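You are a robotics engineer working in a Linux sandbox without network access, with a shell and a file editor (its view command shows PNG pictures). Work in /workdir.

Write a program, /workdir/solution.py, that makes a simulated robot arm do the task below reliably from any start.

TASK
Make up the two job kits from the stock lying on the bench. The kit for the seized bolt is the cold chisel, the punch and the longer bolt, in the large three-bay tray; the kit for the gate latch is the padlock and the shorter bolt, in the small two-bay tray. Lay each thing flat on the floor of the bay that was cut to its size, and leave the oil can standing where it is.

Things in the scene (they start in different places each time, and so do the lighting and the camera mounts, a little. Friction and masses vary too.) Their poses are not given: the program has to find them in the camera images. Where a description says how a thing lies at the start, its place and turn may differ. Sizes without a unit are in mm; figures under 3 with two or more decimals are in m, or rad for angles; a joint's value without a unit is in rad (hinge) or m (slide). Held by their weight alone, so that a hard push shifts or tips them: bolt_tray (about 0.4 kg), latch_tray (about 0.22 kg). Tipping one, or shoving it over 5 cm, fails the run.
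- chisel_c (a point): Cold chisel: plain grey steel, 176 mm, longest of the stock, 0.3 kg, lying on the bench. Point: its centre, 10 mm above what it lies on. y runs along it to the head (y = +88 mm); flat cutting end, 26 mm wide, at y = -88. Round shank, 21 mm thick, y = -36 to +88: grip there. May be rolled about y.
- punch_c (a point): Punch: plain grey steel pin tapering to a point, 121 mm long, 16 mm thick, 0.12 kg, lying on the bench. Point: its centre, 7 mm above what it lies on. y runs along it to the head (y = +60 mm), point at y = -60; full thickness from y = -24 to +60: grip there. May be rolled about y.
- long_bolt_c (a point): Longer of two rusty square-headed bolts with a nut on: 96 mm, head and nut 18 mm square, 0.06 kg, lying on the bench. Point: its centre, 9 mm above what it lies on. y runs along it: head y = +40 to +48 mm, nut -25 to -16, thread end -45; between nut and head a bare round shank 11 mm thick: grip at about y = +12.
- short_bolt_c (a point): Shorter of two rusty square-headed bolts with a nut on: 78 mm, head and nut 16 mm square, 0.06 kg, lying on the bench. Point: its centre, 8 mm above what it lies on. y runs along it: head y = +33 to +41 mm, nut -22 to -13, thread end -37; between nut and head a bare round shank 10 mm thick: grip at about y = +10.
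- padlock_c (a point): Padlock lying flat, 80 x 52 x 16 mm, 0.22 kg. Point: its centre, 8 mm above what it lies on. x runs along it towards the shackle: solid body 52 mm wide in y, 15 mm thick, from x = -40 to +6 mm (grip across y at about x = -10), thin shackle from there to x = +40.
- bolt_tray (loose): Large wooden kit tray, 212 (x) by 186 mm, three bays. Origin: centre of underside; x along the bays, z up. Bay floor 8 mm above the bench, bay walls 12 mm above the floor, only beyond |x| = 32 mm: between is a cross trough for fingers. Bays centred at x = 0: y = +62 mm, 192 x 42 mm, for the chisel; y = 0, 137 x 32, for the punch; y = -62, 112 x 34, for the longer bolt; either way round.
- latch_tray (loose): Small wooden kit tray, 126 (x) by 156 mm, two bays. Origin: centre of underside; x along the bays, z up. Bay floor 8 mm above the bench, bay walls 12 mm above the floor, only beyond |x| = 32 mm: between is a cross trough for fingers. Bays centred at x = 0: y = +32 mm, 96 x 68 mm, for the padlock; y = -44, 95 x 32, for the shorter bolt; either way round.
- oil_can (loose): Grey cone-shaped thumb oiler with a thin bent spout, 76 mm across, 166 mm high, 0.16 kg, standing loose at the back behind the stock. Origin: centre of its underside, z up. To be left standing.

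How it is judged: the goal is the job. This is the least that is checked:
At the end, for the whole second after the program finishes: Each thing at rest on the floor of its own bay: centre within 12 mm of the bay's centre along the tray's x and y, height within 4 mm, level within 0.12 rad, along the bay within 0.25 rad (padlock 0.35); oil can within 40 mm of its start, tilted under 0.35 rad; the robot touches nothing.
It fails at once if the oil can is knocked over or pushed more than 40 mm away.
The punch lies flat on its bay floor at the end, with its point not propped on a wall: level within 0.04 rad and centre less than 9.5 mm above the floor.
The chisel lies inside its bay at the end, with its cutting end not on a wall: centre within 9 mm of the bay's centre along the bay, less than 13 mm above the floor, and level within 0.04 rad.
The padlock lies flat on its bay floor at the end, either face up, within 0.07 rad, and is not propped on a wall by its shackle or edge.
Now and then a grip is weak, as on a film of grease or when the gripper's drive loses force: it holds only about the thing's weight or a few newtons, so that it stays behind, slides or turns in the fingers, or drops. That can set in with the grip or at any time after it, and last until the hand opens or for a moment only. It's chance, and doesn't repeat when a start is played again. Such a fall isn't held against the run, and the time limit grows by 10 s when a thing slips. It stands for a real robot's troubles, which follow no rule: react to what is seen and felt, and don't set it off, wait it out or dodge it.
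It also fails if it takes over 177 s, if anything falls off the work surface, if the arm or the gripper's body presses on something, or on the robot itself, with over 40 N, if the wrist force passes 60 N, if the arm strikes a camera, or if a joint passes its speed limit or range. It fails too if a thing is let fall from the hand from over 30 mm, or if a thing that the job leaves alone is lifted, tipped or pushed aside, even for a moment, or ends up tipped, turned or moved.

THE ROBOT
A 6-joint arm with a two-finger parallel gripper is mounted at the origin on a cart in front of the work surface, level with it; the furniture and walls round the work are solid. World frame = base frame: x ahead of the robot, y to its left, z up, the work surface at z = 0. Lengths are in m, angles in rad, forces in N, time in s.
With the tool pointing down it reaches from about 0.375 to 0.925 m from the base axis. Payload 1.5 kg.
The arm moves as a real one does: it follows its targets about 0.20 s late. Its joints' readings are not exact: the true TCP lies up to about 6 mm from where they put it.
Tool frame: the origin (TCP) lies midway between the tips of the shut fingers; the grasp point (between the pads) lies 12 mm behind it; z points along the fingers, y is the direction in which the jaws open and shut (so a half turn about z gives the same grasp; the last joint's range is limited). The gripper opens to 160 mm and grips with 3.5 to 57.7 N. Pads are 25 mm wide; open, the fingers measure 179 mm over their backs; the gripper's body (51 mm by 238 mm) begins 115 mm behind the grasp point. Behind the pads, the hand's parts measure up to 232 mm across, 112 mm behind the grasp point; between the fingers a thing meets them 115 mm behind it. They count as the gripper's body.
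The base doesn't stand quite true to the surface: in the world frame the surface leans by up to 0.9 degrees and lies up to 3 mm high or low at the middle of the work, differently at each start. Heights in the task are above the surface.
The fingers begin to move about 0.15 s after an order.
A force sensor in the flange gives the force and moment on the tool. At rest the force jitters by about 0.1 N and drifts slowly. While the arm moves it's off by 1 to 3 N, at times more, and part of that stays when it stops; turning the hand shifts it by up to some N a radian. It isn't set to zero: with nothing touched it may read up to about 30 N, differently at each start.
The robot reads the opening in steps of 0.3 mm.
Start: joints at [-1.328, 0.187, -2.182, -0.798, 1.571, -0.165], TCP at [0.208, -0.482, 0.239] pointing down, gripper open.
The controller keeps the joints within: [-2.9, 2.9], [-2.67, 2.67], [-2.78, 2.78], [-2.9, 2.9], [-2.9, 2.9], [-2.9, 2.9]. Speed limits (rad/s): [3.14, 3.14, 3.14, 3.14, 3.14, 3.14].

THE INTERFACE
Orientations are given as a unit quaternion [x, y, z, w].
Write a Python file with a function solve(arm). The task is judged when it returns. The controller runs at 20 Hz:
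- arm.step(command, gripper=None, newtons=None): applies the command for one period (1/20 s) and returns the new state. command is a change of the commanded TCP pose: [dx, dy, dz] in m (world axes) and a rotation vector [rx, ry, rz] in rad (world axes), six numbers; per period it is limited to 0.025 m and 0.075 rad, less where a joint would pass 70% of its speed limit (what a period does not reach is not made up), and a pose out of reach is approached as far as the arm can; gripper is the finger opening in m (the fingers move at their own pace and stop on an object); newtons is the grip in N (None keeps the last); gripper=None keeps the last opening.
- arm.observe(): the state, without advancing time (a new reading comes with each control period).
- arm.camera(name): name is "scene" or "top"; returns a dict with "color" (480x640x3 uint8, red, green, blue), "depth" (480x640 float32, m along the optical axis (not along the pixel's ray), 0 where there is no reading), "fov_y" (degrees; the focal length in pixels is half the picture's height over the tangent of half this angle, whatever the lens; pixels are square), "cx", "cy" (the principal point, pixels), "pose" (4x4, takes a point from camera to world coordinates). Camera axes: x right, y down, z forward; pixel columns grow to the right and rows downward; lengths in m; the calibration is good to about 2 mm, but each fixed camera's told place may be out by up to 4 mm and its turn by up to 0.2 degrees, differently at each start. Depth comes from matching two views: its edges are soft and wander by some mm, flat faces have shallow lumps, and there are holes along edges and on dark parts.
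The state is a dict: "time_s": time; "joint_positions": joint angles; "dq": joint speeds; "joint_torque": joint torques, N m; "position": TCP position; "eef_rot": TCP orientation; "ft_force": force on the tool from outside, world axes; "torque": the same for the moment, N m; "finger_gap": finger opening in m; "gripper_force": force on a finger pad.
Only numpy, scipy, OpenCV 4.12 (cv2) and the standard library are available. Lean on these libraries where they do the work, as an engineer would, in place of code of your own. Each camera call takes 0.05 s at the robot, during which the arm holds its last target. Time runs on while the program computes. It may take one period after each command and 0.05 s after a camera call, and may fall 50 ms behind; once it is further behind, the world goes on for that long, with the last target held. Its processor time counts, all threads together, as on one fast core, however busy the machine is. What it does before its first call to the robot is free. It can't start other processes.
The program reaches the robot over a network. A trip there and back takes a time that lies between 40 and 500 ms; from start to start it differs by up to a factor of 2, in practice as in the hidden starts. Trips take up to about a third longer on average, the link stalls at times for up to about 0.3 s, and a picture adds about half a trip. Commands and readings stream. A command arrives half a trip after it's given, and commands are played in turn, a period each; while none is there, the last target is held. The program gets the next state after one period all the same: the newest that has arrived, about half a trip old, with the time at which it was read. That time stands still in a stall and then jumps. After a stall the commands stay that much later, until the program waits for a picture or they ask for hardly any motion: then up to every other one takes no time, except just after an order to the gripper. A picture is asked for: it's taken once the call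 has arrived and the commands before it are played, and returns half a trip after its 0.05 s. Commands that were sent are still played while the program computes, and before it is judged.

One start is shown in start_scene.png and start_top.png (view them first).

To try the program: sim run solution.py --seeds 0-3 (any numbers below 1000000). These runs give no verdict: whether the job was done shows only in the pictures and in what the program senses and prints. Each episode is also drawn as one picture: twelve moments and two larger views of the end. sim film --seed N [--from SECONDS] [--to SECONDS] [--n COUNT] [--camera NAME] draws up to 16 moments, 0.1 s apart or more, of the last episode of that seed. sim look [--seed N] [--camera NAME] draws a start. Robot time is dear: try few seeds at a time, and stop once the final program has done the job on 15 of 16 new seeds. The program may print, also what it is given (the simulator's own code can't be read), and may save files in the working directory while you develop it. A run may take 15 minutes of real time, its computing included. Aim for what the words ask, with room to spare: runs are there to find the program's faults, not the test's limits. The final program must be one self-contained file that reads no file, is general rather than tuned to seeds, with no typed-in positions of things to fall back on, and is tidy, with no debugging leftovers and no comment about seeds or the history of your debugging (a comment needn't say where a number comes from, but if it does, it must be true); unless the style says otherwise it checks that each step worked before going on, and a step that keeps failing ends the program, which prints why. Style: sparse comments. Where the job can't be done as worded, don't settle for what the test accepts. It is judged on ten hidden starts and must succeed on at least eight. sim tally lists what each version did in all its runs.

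View /workdir/start_scene.png

View /workdir/start_top.png

```bash
cd /workdir; ls -la; sim --help; nproc; python3 -c "import cv2,scipy,numpy;print(cv2.__version__,scipy.__version__,numpy.__version__)"; python3 -c "import matplotlib"
```

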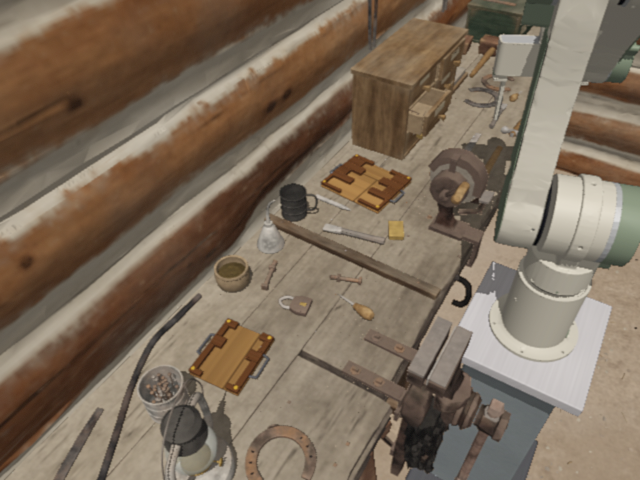

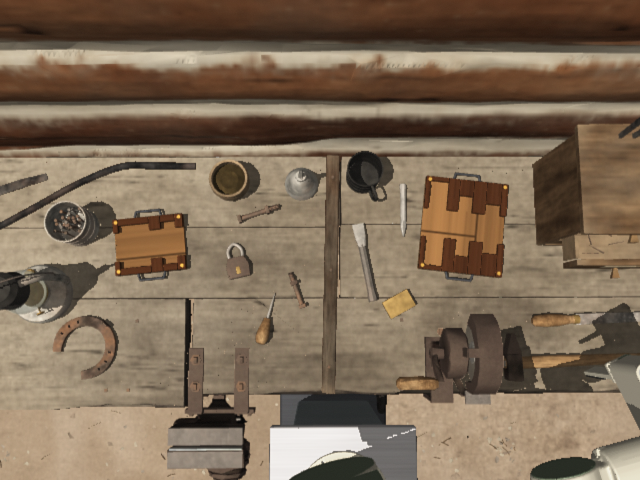

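```text
total 804
drwxr-xr-x  3 agent agent   4096 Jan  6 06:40 .
drwxr-xr-x 23 root  root    4096 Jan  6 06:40 ..
drwxr-xr-x  2 agent agent   4096 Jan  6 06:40 pics
-rw-r--r--  1 agent agent 418896 Jan  1  1970 start_scene.png
-rw-r--r--  1 agent agent 388381 Jan  1  1970 start_top.png
usage: sim [-h] {run,look,film,tally} ...

positional arguments:
  {run,look,film,tally}

options:
  -h, --help            show this help message and exit
4
4.12.0 1.16.1 2.3.5
Traceback (most recent call last):
  File "<string>", line 1, in <module>
    import matplotlib
ModuleNotFoundError: No module named 'matplotlib'
```

```bash
cd /workdir; sim run --help; sim look --help; sim film --help; mkdir -p data; cat > grab.py <<'E'
import numpy as np, pickle, time, os
def solve(arm):
    out={}
    s=arm.observe(); print(s)
    for n in ("top","scene"):
        out[n]=[arm.camera(n) for _ in range(4)]
        print(arm.observe()["time_s"])
    out['s']=s
    k=len(os.listdir('data'))
    pickle.dump(out,open('data/g%d_%d.pkl'%(time.time()*10%1e7,os.getpid()),'wb'))
    for n in ("top","scene"):
        c=out[n][0]; print({k:v for k,v in c.items() if k not in('color','depth')})
E
sim run grab.py --seeds 0-3; ls data pics
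```

```text
usage: sim run [-h] [--seeds SEEDS] [--film] program

positional arguments:
  program

options:
  -h, --help     show this help message and exit
  --seeds SEEDS
  --film
usage: sim look [-h] [--seed SEED] [--camera CAMERA]

options:
  -h, --help       show this help message and exit
  --seed SEED
  --camera CAMERA
usage: sim film [-h] [--seed SEED] [--from START] [--to STOP] [--n N]
                [--camera CAMERA]

options:
  -h, --help       show this help message and exit
  --seed SEED
  --from START
  --to STOP
  --n N
  --camera CAMERA
seed 0: ran (2.78 s)
  peaks (forces smoothed over 0.04 s; joint_speed as a share of its limit): {'wrist_N': 0.05, 'joint_speed': 0.0}
  printed:
    {'time_s': 0.0, 'joint_positions': array([-1.32816966,  0.19238657, -2.18155493, -0.79187182,  1.57085016,
           -0.16523274]), 'dq': array([ 0.0002301 , -0.00018966,  0.00029076, -0.00138299, -0.0007361 ,
            0.00014847]), 'joint_torque': array([-2.83431840e-01, -3.13011231e+01,  2.17981936e+01, -5.00015781e+00,
           -2.15364010e-02,  4.10586172e-03]), 'position': array([ 0.20770312, -0.47980523,  0.2345081 ]), 'eef_rot': array([ 0.83564364, -0.54924306, -0.00411864, -0.00384829]), 'ft_force': array([  3.81382374,   7.15409222, -11.97187198]), 'torque': array([ 0.2263307 , -0.01782268,  0.06245465]), 'gripper_force': 0.0, 'finger_gap': 0.159842}
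    0.7
    1.4417
    {'fov_y': 43.60624558597735, 'cx': 318.5599592519255, 'cy': 242.2789545025042, 'pose': array([[ 0.00405939, -0.99083454,  0.13502014,  0.37382623],
           [-0.99997296, -0.00319418,  0.00662401,  0.07024951],
           [-0.00613202, -0.13504338, -0.99082071,  1.34649028],
           [ 0.        ,  0.        ,  0.        ,  1.        ]])}
    {'fov_y': 49.331260236333215, 'cx': 325.69994549022823, 'cy': 244.49318618593725, 'pose': array([[-0.86203288, -0.34292394,  0.37323248,  0.02085114],
           [-0.50636477,  0.61496131, -0.60449756,  0.85643764],
           [-0.02222685, -0.71008856, -0.70376147,  0.97920965],
           [ 0.        ,  0.        ,  0.        ,  1.        ]])}
seed 1: ran (2.99 s)
  peaks (forces smoothed over 0.04 s; joint_speed as a share of its limit): {'wrist_N': 0.04, 'joint_speed': 0.0}
  printed:
    {'time_s': 0.0, 'joint_positions': array([-1.32829767,  0.19244107, -2.18157554, -0.79190136,  1.57076129,
           -0.16519168]), 'dq': array([-9.61247715e-05,  1.75866116e-04, -3.36358952e-04,  3.72002824e-04,
            7.54622497e-04,  3.51752336e-04]), 'joint_torque': array([ 3.68934013e-01, -3.15581853e+01,  2.17035464e+01, -4.98644581e+00,
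            2.96314558e-02,  1.27716328e-02]), 'position': array([ 0.20761599, -0.47982973,  0.23447703]), 'eef_rot': array([ 0.83559724, -0.54931342, -0.00416538, -0.00383133]), 'ft_force': array([ 1.01671712, -6.94574538, -3.0904963 ]), 'torque': array([0.02432907, 0.00740672, 0.0060416 ]), 'gripper_force': 0.0, 'finger_gap': 0.159842}
    0.8
    1.6417
    {'fov_y': 43.60624558597735, 'cx': 318.5599592519255, 'cy': 242.2789545025042, 'pose': array([[-0.01919721, -0.99496953,  0.09832138,  0.39239066],
           [-0.99979181,  0.01842369, -0.00876919,  0.07114731],
           [ 0.00691363, -0.09846925, -0.99511608,  1.34259288],
           [ 0.        ,  0.        ,  0.        ,  1.        ]])}
    {'fov_y': 49.331260236333215, 'cx': 325.69994549022823, 'cy': 244.49318618593725, 'pose': array([[-0.83749131, -0.38926538,  0.38351111,  0.04803941],
           [-0.54639914,  0.586897  , -0.59749467,  0.88318773],
           [ 0.00750247, -0.70994674, -0.70421541,  0.9797266 ],
           [ 0.        ,  0.        ,  0.        ,  1.        ]])}
seed 2: ran (2.78 s)
  peaks (forces smoothed over 0.04 s; joint_speed as a share of its limit): {'wrist_N': 0.13, 'joint_speed': 0.0}
  printed:
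    {'time_s': 0.0, 'joint_positions': array([-1.32810681,  0.18707275, -2.18977865, -0.79185524,  1.57086573,
           -0.16517968]), 'dq': array([-5.74775924e-04,  9.95695924e-05, -7.61785247e-04,  2.60962496e-04,
            1.59704795e-04, -1.94439203e-04]), 'joint_torque': array([-4.22990381e-01, -3.39515606e+01,  1.99270138e+01, -5.03093141e+00,
           -3.03218330e-02, -9.88034102e-03]), 'position': array([ 0.20684652, -0.4761925 ,  0.23366175]), 'eef_rot': array([ 0.83563849, -0.54923393, -0.00518753, -0.00484754]), 'ft_force': array([ -0.28672393,  -2.54354468, -10.30734665]), 'torque': array([ 0.0702879 , -0.15069954,  0.03660987]), 'gripper_force': 0.0, 'finger_gap': 0.159842}
    0.6917
    1.4333
    {'fov_y': 43.60624558597735, 'cx': 318.5599592519255, 'cy': 242.2789545025042, 'pose': array([[-0.02888476, -0.99067662,  0.13313716,  0.35663749],
           [-0.99944515,  0.03083341,  0.01259753,  0.04925201],
           [-0.01658515, -0.13269941, -0.99101756,  1.36625509],
           [ 0.        ,  0.        ,  0.        ,  1.        ]])}
    {'fov_y': 49.331260236333215, 'cx': 325.69994549022823, 'cy': 244.49318618593725, 'pose': array([[-0.84216525, -0.37731996,  0.38521078,  0.01397614],
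           [-0.53918744,  0.59706558, -0.59396094,  0.85243874],
           [-0.00588278, -0.70791407, -0.70627407,  0.9865978 ],
           [ 0.        ,  0.        ,  0.        ,  1.        ]])}
seed 3: ran (3.12 s)
  peaks (forces smoothed over 0.04 s; joint_speed as a share of its limit): {'wrist_N': 0.02, 'joint_speed': 0.0}
  printed:
    {'time_s': 0.0, 'joint_positions': array([-1.32806194,  0.19245595, -2.1815811 , -0.79189219,  1.57100195,
           -0.16520098]), 'dq': array([-0.00054616,  0.00025283,  0.0002585 , -0.00011795, -0.00066675,
           -0.0001477 ]), 'joint_torque': array([-4.76650222e-01, -3.16845305e+01,  2.16648446e+01, -4.97049520e+00,
           -3.52589282e-02, -3.60226358e-03]), 'position': array([ 0.2077917 , -0.47975808,  0.23446508]), 'eef_rot': array([ 0.83566408, -0.54921156, -0.00409496, -0.00392923]), 'ft_force': array([3.41493924, 0.07601939, 0.49421485]), 'torque': array([-0.01046482, -0.0434526 ,  0.03320863]), 'gripper_force': 0.0, 'finger_gap': 0.159842}
    0.85
    1.7583
    {'fov_y': 43.60624558597735, 'cx': 318.5599592519255, 'cy': 242.2789545025042, 'pose': array([[-0.01240217, -0.99104981,  0.13291525,  0.35547329],
           [-0.99987587,  0.01358336,  0.00798368,  0.05705217],
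           [-0.00971766, -0.13279973, -0.99109525,  1.35774321],
           [ 0.        ,  0.        ,  0.        ,  1.        ]])}
    {'fov_y': 49.331260236333215, 'cx': 325.69994549022823, 'cy': 244.49318618593725, 'pose': array([[-0.83317858, -0.38679896,  0.39522147,  0.01087078],
           [-0.55300138,  0.58055673, -0.59761472,  0.86966181],
           [ 0.00170827, -0.71647781, -0.69760779,  0.97776474],
           [ 0.        ,  0.        ,  0.        ,  1.        ]])}
4 run
data:
g2176908_882.pkl
g2176918_881.pkl
g2176919_880.pkl
g2176926_883.pkl

pics:
```

```bash
cd /workdir; sim run grab.py --seeds 4-11 >/dev/null; cat > viz.py <<'E'
import numpy as np, cv2, pickle, glob
def cloud(c,d=None):
    d=c['depth'] if d is None else d
    f=240/np.tan(np.radians(c['fov_y'])/2)
    v,u=np.mgrid[:480,:640]
    P=np.stack([(u-c['cx'])/f*d,(v-c['cy'])/f*d,d],-1)
    return P@c['pose'][:3,:3].T+c['pose'][:3,3]
if __name__=='__main__':
  fs=sorted(glob.glob('data/g*.pkl'))
  ims=[]
  for i,fn in enumerate(fs):
    o=pickle.load(open(fn,'rb'))
    c=o['top'][0]
    ims.append(cv2.resize(c['color'][130:400,60:580,::-1],None,fx=1.5,fy=1.5,interpolation=cv2.INTER_CUBIC))
    if i<2:
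        D=np.array([x['depth'] for x in o['top']]); 
        print('temporal sd',np.median(D.std(0)), 'color', np.array([x['color'] for x in o['top']]).std(0).mean())
        z=cloud(c)[...,2]
        h=cv2.applyColorMap(np.clip((z+.01)/.05*255,0,255).astype('u1'),cv2.COLORMAP_TURBO); h[c['depth']==0]=0
        a=np.vstack([c['color'][140:360,90:550,::-1],h[140:360,90:550]])
        cv2.imwrite('v%d.png'%i,cv2.resize(a,None,fx=3,fy=3,interpolation=cv2.INTER_NEAREST))
  for k in range(2):
    cv2.imwrite('all%d.png'%k,np.vstack([np.hstack(ims[k*6+j*2:k*6+j*2+2]) for j in range(3)]))
E
python3 viz.py
```

View /workdir/v0.png

View /workdir/all0.png

View /workdir/all1.png

```text
temporal sd 0.0027407804 color 0.5116816612591019
temporal sd 0.0027345594 color 0.5143620840576443
```

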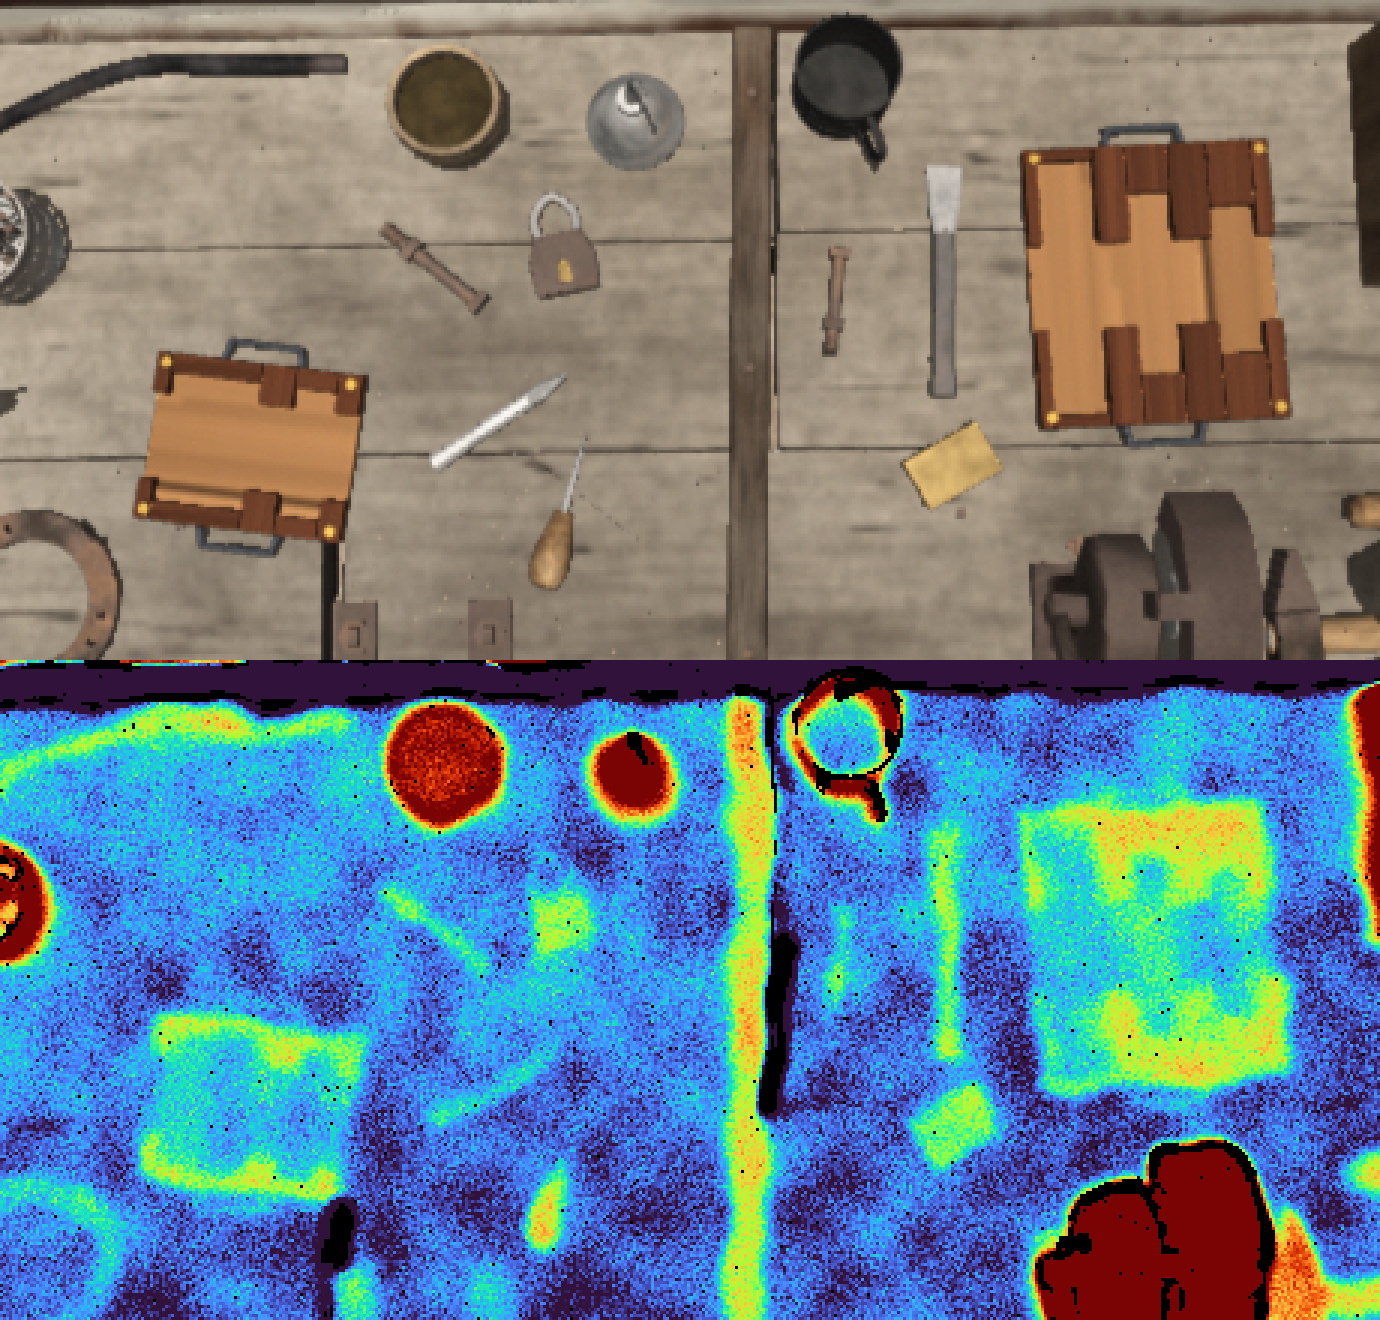

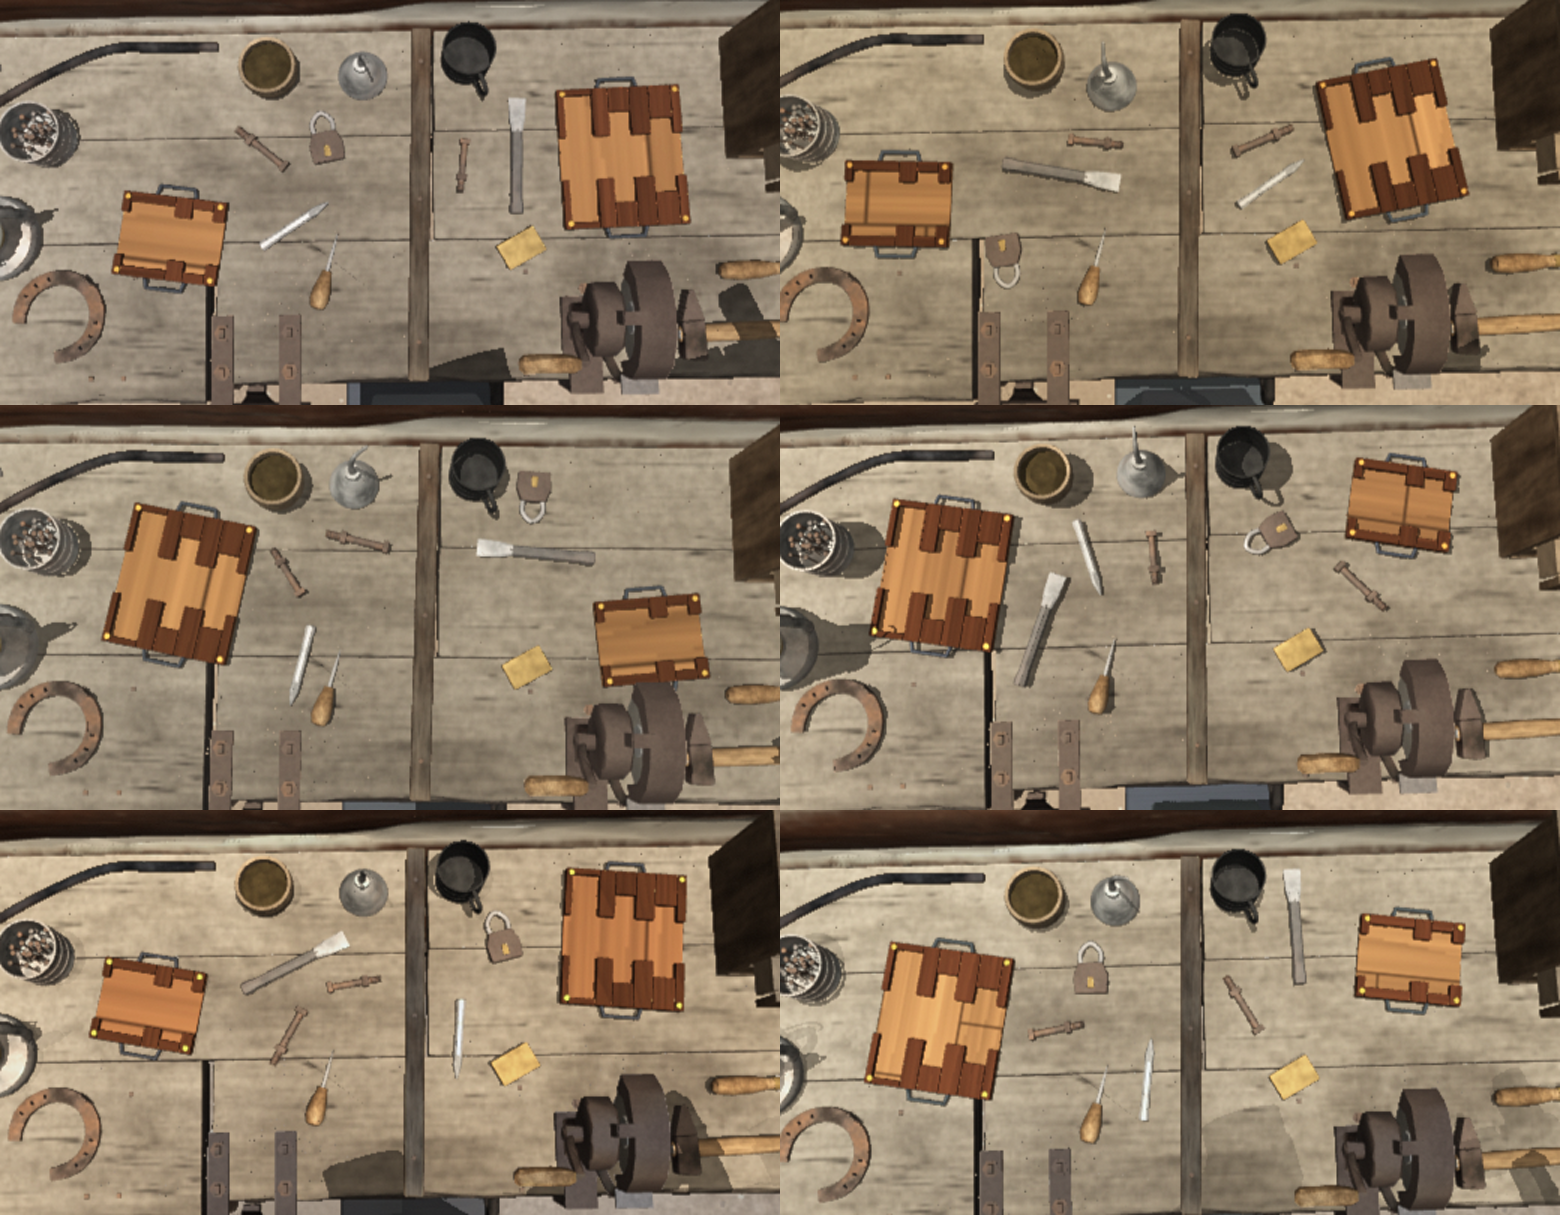

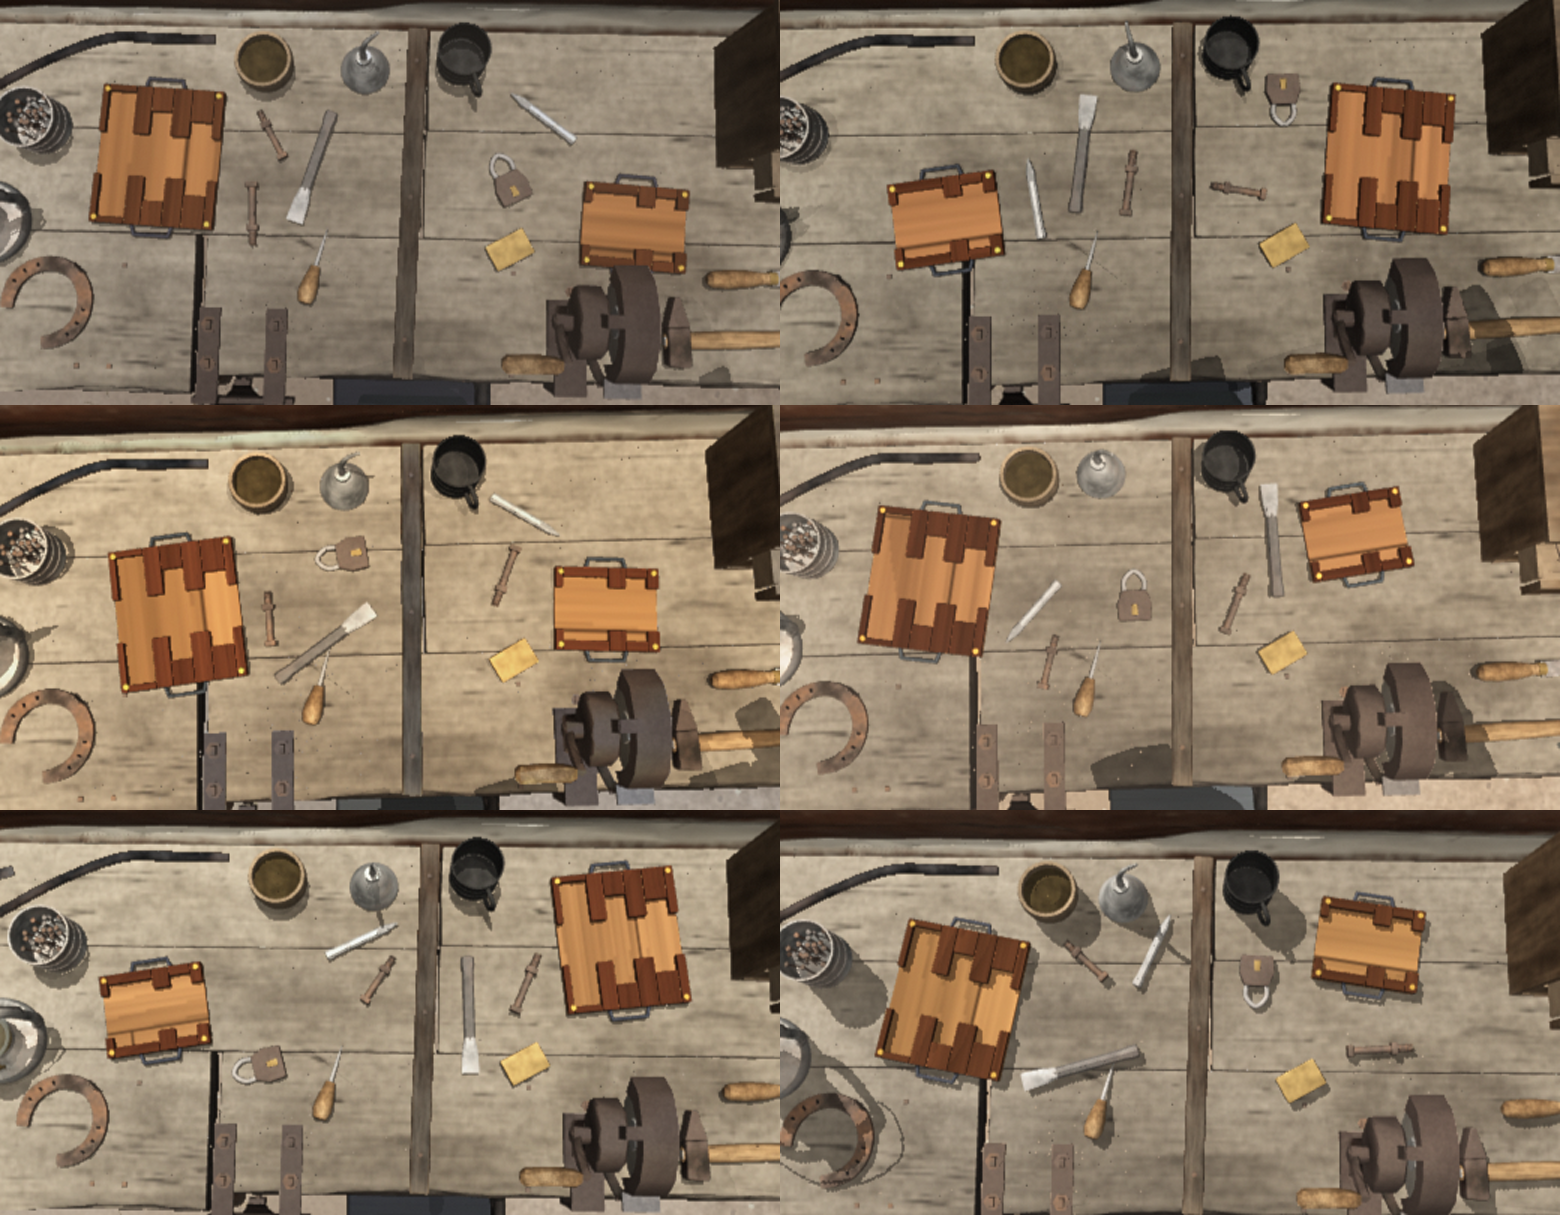

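```bash
cd /workdir; cat > hm.py <<'E'
from viz import *
o=pickle.load(open(sorted(glob.glob('data/g*.pkl'))[2],'rb'))
H=np.full((240,400),-1.)
for n in ('top','scene'):
    D=np.array([x['depth'] for x in o[n]]); d=np.median(D,0); P=cloud(o[n][0],d)[(D>0).all(0)]
    i=((1.1-P[:,0])/.005).astype(int); j=((1-P[:,1])/.005).astype(int); k=(i>=0)&(i<240)&(j>=0)&(j<400)
    np.maximum.at(H,(i[k],j[k]),P[k,2])
h=cv2.applyColorMap(np.clip(H/.4*255,0,255).astype('u1'),cv2.COLORMAP_TURBO); h[H<-.05]=0
h=cv2.resize(h,None,fx=4,fy=4,interpolation=0)
for x in np.arange(0,1.1,.1): cv2.putText(h,'%.1f'%x,(0,int((1.1-x)*800)),0,.5,(255,255,255)); cv2.line(h,(0,int((1.1-x)*800)),(1600,int((1.1-x)*800)),(90,90,90))
for y in np.arange(-.9,1,.1): cv2.putText(h,'%.1f'%y,(int((1-y)*800),12),0,.5,(255,255,255));cv2.line(h,(int((1-y)*800),0),(int((1-y)*800),960),(90,90,90))
cv2.imwrite('hm.png',h)
def mx(x0,x1,y0,y1): return H[int((1.1-x1)*200):int((1.1-x0)*200),int((1-y1)*200):int((1-y0)*200)].max()
print('grinder',mx(.3,.5,-.38,-.1),'mug',mx(.7,.83,-.1,.05),'bowl',mx(.7,.83,.25,.38),'cab',mx(.5,.8,-.7,-.45),'vice',mx(.1,.4,.2,.5),'tin',mx(.6,.75,.6,.75),'lantern',mx(.4,.6,.6,.8))
E
python3 hm.py
cat > ex1.py <<'E'
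import numpy as np, pickle
from scipy.spatial.transform import Rotation as R
def solve(arm):
    s=arm.observe(); p=s['position'].copy(); r=R.from_quat(s['eef_rot']); log=[]; pics=[]
    def step(dp=np.zeros(3),dr=np.zeros(3),g=None,n=None):
        nonlocal p,r,s
        s=arm.step(np.r_[dp,dr],g,n); p=p+dp; r=R.from_rotvec(dr)*r; log.append((p.copy(),r.as_quat(),g,s))
    def go(q,yaw,v=.3,g=None):
        rt=R.from_euler('z',yaw)*R.from_euler('x',np.pi)
        d=np.array(q)-p; w=(rt*r.inv()).as_rotvec()
        n=int(max(np.linalg.norm(d)/v,np.linalg.norm(w)/.9)*20*1.5)+2
        u=np.linspace(0,1,n+1); u=u*u*(3-2*u)
        for a in np.diff(u): step(d*a,w*a,g)
        for _ in range(16): step()
        print(np.round(p,4),np.round(s['position']-p,4),np.round((R.from_quat(s['eef_rot'])*r.inv()).as_rotvec(),4),np.round(s['joint_positions'],2),np.round(s['ft_force'],1),s['time_s'])
    def pic(): pics.append((s,arm.camera('top'),arm.camera('scene')))
    print(r.as_euler('xyz'))
    go([.25,-.45,.33],-1.1)
    go([.55,-.25,.33],0,g=.04)
    go([.6,-.25,.07],0); pic()
    go([.6,-.25,.07],1.57); pic()
    go([.6,-.25,.2],0);
    go([.6,.4,.2],0)
    go([.6,.4,.07],0,g=0); pic()
    go([.6,.4,.07],0,g=.08); pic()
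    go([.6,.4,.2],0,g=.03)
    go([.43,.12,.03],0); pic()
    f0=s['ft_force'].copy()
    for i in range(200):
        step(np.array([0,0,-.0004]))
        f=s['ft_force']-f0
        if p[2]<.012: print(round(p[2],4),np.round(s['position'],4),np.round(f,1))
        if f[2]>4: break
    for i in range(20):
        step(); print('h',round(p[2],4),np.round(s['position'],4),np.round(s['ft_force']-f0,1))
    go([.43,.12,.1],0)
    pickle.dump((log,pics),open('data/ex1.pkl','wb'))
E
sim run ex1.py --seeds 0
```

View /workdir/hm.png

```text
grinder 0.22291451969302778 mug 0.6456313939288162 bowl 0.7016728391500551 cab 0.43451564440877044 vice 0.1558345835009014 tin 0.0815974762243038 lantern 0.23324002860770965
seed 0: ran (34.43 s)
  peaks (forces smoothed over 0.04 s; joint_speed as a share of its limit): {'wrist_N': 54.66, 'joint_speed': 0.34}
  printed:
    [-3.13968521  0.01111095 -1.16292662]
    [ 0.25 -0.45  0.33] [ 0.0003 -0.002   0.0035] [-0.0097 -0.003  -0.0004] [-1.23  0.01 -2.04 -0.49  1.57 -0.13] [  3.1   7.3 -12.6] 1.3583
    [ 0.55 -0.25  0.33] [ 0.0004 -0.0023  0.004 ] [-0.0019 -0.0111 -0.0004] [-0.57  0.21 -1.8  -0.45  1.58 -0.57] [ -6.2   3.2 -12.3] 4.0583
    [ 0.6  -0.25  0.07] [ 0.0009 -0.0024  0.0045] [-0.0024 -0.012  -0.0001] [-0.53  0.75 -1.93 -1.12  1.57 -0.53] [ -5.9   3.4 -12.3] 6.2583
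    [ 0.6  -0.25  0.07] [ 0.0005 -0.0021  0.004 ] [ 0.0111 -0.0019 -0.    ] [-0.53  0.75 -1.92 -1.09  1.58 -2.1 ] [ -3.2 -10.2 -12.1] 10.1333
    [ 0.6  -0.25  0.2 ] [ 0.0005 -0.0021  0.0039] [-0.0018 -0.011  -0.0001] [-0.53  0.49 -1.86 -0.79  1.57 -0.53] [ -6.1   3.3 -12.4] 14.0083
    [0.6 0.4 0.2] [ 0.0005 -0.0023  0.004 ] [-0.0021 -0.0112 -0.0002] [ 0.47  0.62 -1.62 -0.67  1.56  0.47] [ -5.9   3.1 -12.3] 18.1583
    [0.6  0.4  0.07] [ 0.0007 -0.002   0.0045] [-0.0016 -0.0117 -0.0001] [ 0.47  0.84 -1.68 -0.96  1.56  0.47] [ -5.8   3.5 -11.7] 19.7083
    [0.6  0.4  0.07] [ 0.0005 -0.0021  0.004 ] [-0.0019 -0.0111  0.    ] [ 0.47  0.84 -1.68 -0.96  1.56  0.47] [ -5.6   3.4 -11.7] 20.9833
    [0.6 0.4 0.2] [ 0.0003 -0.0022  0.0034] [-0.0022 -0.0104 -0.    ] [ 0.47  0.62 -1.62 -0.67  1.56  0.47] [ -5.8   3.7 -12.1] 22.9083
    [0.43 0.12 0.03] [ 0.0009 -0.002   0.0043] [-0.0018 -0.012   0.0002] [ 0.07  0.8  -2.56 -1.8   1.57  0.07] [ -5.2   3.3 -12. ] 25.6083
    0.0116 [0.4305 0.1179 0.0195] [-1.   0.2  0.2]
    0.0112 [0.4305 0.1179 0.0191] [-0.5  0.3  0.3]
    0.0108 [0.4305 0.1179 0.0187] [-0.3  0.   0.3]
    0.0104 [0.4305 0.1179 0.0183] [-0.8 -0.   0.2]
    0.01 [0.4305 0.1179 0.0179] [-0.6 -0.1  0.1]
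    0.0096 [0.4305 0.1179 0.0175] [-0.4 -0.1  0.3]
    0.0092 [0.4305 0.1179 0.0171] [-0.  -0.  -0.2]
    0.0088 [0.4305 0.1179 0.0167] [-0.2  0.1  0.1]
    0.0084 [0.4305 0.1179 0.0163] [-0.2  0.2  0.2]
    0.008 [0.4305 0.1179 0.0159] [-0.3  0.4  0. ]
    0.0076 [0.4305 0.1179 0.0155] [-0.6  0.2  0.4]
    0.0072 [0.4305 0.1179 0.0151] [-0.4  0.1 -0.1]
    0.0068 [0.4305 0.1179 0.0147] [-0.8 -0.   0.2]
    0.0064 [0.4305 0.1179 0.0143] [-0.3  0.3  0.2]
    0.006 [0.4305 0.1179 0.0139] [-0.2  0.2  0.2]
    0.0056 [0.4305 0.1179 0.0135] [-0.5  0.2  0.3]
    0.0052 [0.4305 0.1179 0.0131] [-0.5  0.1  0.4]
    0.0048 [0.4305 0.1179 0.0127] [-0.3 -0.1  0.4]
    0.0044 [0.4305 0.1179 0.0123] [-0.7 -0.2  0.1]
    0.004 [0.4305 0.1179 0.0119] [-0.5 -0.4 -0.1]
    0.0036 [0.4305 0.1179 0.0115] [-0.8 -0.3 -0.1]
    0.0032 [0.4305 0.1179 0.0111] [-0.4 -0.   0.5]
    0.0028 [0.4305 0.1179 0.0107] [-0.5 -0.2  0.1]
    0.0024 [0.4305 0.1179 0.0103] [-0.5 -0.1  0.4]
    0.002 [0.4305 0.1179 0.0099] [-0.3  0.1  0.1]
    0.0016 [0.4305 0.1179 0.0095] [-0.7  0.5 -0.4]
    0.0012 [0.4305 0.1179 0.0091] [-0.9  0.3  0.1]
    0.0008 [0.4305 0.1179 0.0087] [-0.8  0.1 -0.5]
    0.0004 [0.4305 0.1179 0.0083] [-0.6  0.1 -0.4]
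    0.0 [0.4305 0.1179 0.0079] [-0.5  0.2 -0. ]
    -0.0004 [0.4305 0.1179 0.0075] [-0.6  0.6  0.2]
    -0.0008 [0.4305 0.1179 0.0071] [-0.5  0.4 -0. ]
    -0.0012 [0.4305 0.1179 0.0067] [-0.4  0.2 -0. ]
    -0.0016 [0.4305 0.1179 0.0063] [-0.5  0.5  0.1]
    -0.002 [0.4305 0.1179 0.0059] [-0.1  0.5  0.2]
    -0.0024 [0.4305 0.1179 0.0055] [-0.5 -0.   0.1]
    -0.0028 [0.4305 0.1179 0.0051] [-0.3 -0.   0.2]
    -0.0032 [0.4305 0.1179 0.0047] [-0.8  0.1  0.4]
    -0.0036 [0.4305 0.1179 0.0046] [-0.7 -0.   0.5]
    -0.004 [0.4305 0.1179 0.0046] [-0.7 -0.   0.5]
    -0.0044 [0.4305 0.1179 0.0046] [-0.7 -0.   0.5]
    -0.0048 [0.4305 0.1179 0.0046] [-0.7 -0.   0.5]
    -0.0052 [0.4305 0.1179 0.0027] [-0.1  0.3 -0.2]
    -0.0056 [0.4305 0.1179 0.0023] [-0.2 -0.5  0.1]
    -0.006 [0.4305 0.1179 0.0019] [-0.2  0.1  0.3]
    -0.0064 [0.4305 0.1179 0.0015] [-0.2 -0.2  0.6]
    -0.0068 [0.4305 0.1179 0.0011] [-0.2 -0.3  0. ]
    -0.0072 [0.4306 0.1179 0.0008] [-2.4 -0.7  4.6]
    h -0.0072 [0.4306 0.1179 0.0008] [-4.5 -1.   9.4]
    h -0.0072 [0.4306 0.1179 0.0007] [-6.7 -1.4 14. ]
    h -0.0072 [0.4307 0.1179 0.0007] [-8.8 -1.7 18.8]
    h -0.0072 [0.4307 0.1179 0.0007] [-10.9  -2.4  23.3]
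    h -0.0072 [0.4307 0.1179 0.0006] [-13.5  -3.1  28.3]
    h -0.0072 [0.4307 0.1179 0.0006] [-15.8  -3.8  33. ]
    h -0.0072 [0.4308 0.1179 0.0006] [-18.2  -4.4  37.8]
    h -0.0072 [0.4308 0.1179 0.0005] [-20.6  -4.9  42.1]
    h -0.0072 [0.4308 0.118  0.0005] [-22.   -5.3  45.3]
    h -0.0072 [0.4308 0.1179 0.0005] [-23.2  -5.6  47.2]
    h -0.0072 [0.4308 0.1179 0.0005] [-23.7  -5.6  48.2]
    h -0.0072 [0.4308 0.118  0.0005] [-23.7  -5.4  48.7]
    h -0.0072 [0.4308 0.118  0.0005] [-24.1  -5.6  48.9]
    h -0.0072 [0.4308 0.1179 0.0005] [-24.1  -5.6  49.1]
    h -0.0072 [0.4308 0.118  0.0005] [-24.2  -5.6  49.2]
    h -0.0072 [0.4308 0.1179 0.0005] [-24.2  -5.8  49. ]
    h -0.0072 [0.4308 0.1179 0.0005] [-24.2  -5.6  49.2]
    h -0.0072 [0.4308 0.118  0.0005] [-24.2  -5.8  49.2]
    h -0.0072 [0.4308 0.118  0.0005] [-24.3  -5.7  49.1]
    h -0.0072 [0.4308 0.118  0.0005] [-24.2  -5.8  49.1]
    [0.43 0.12 0.1 ] [ 0.0001 -0.0023  0.0034] [-0.002  -0.0098 -0.0003] [ 0.07  0.5  -2.56 -1.5   1.57  0.07] [ -6.    3.2 -11.9] 33.0333
seed 0 drawn, picture: /workdir/pics/film_13_0.png
1 run
```

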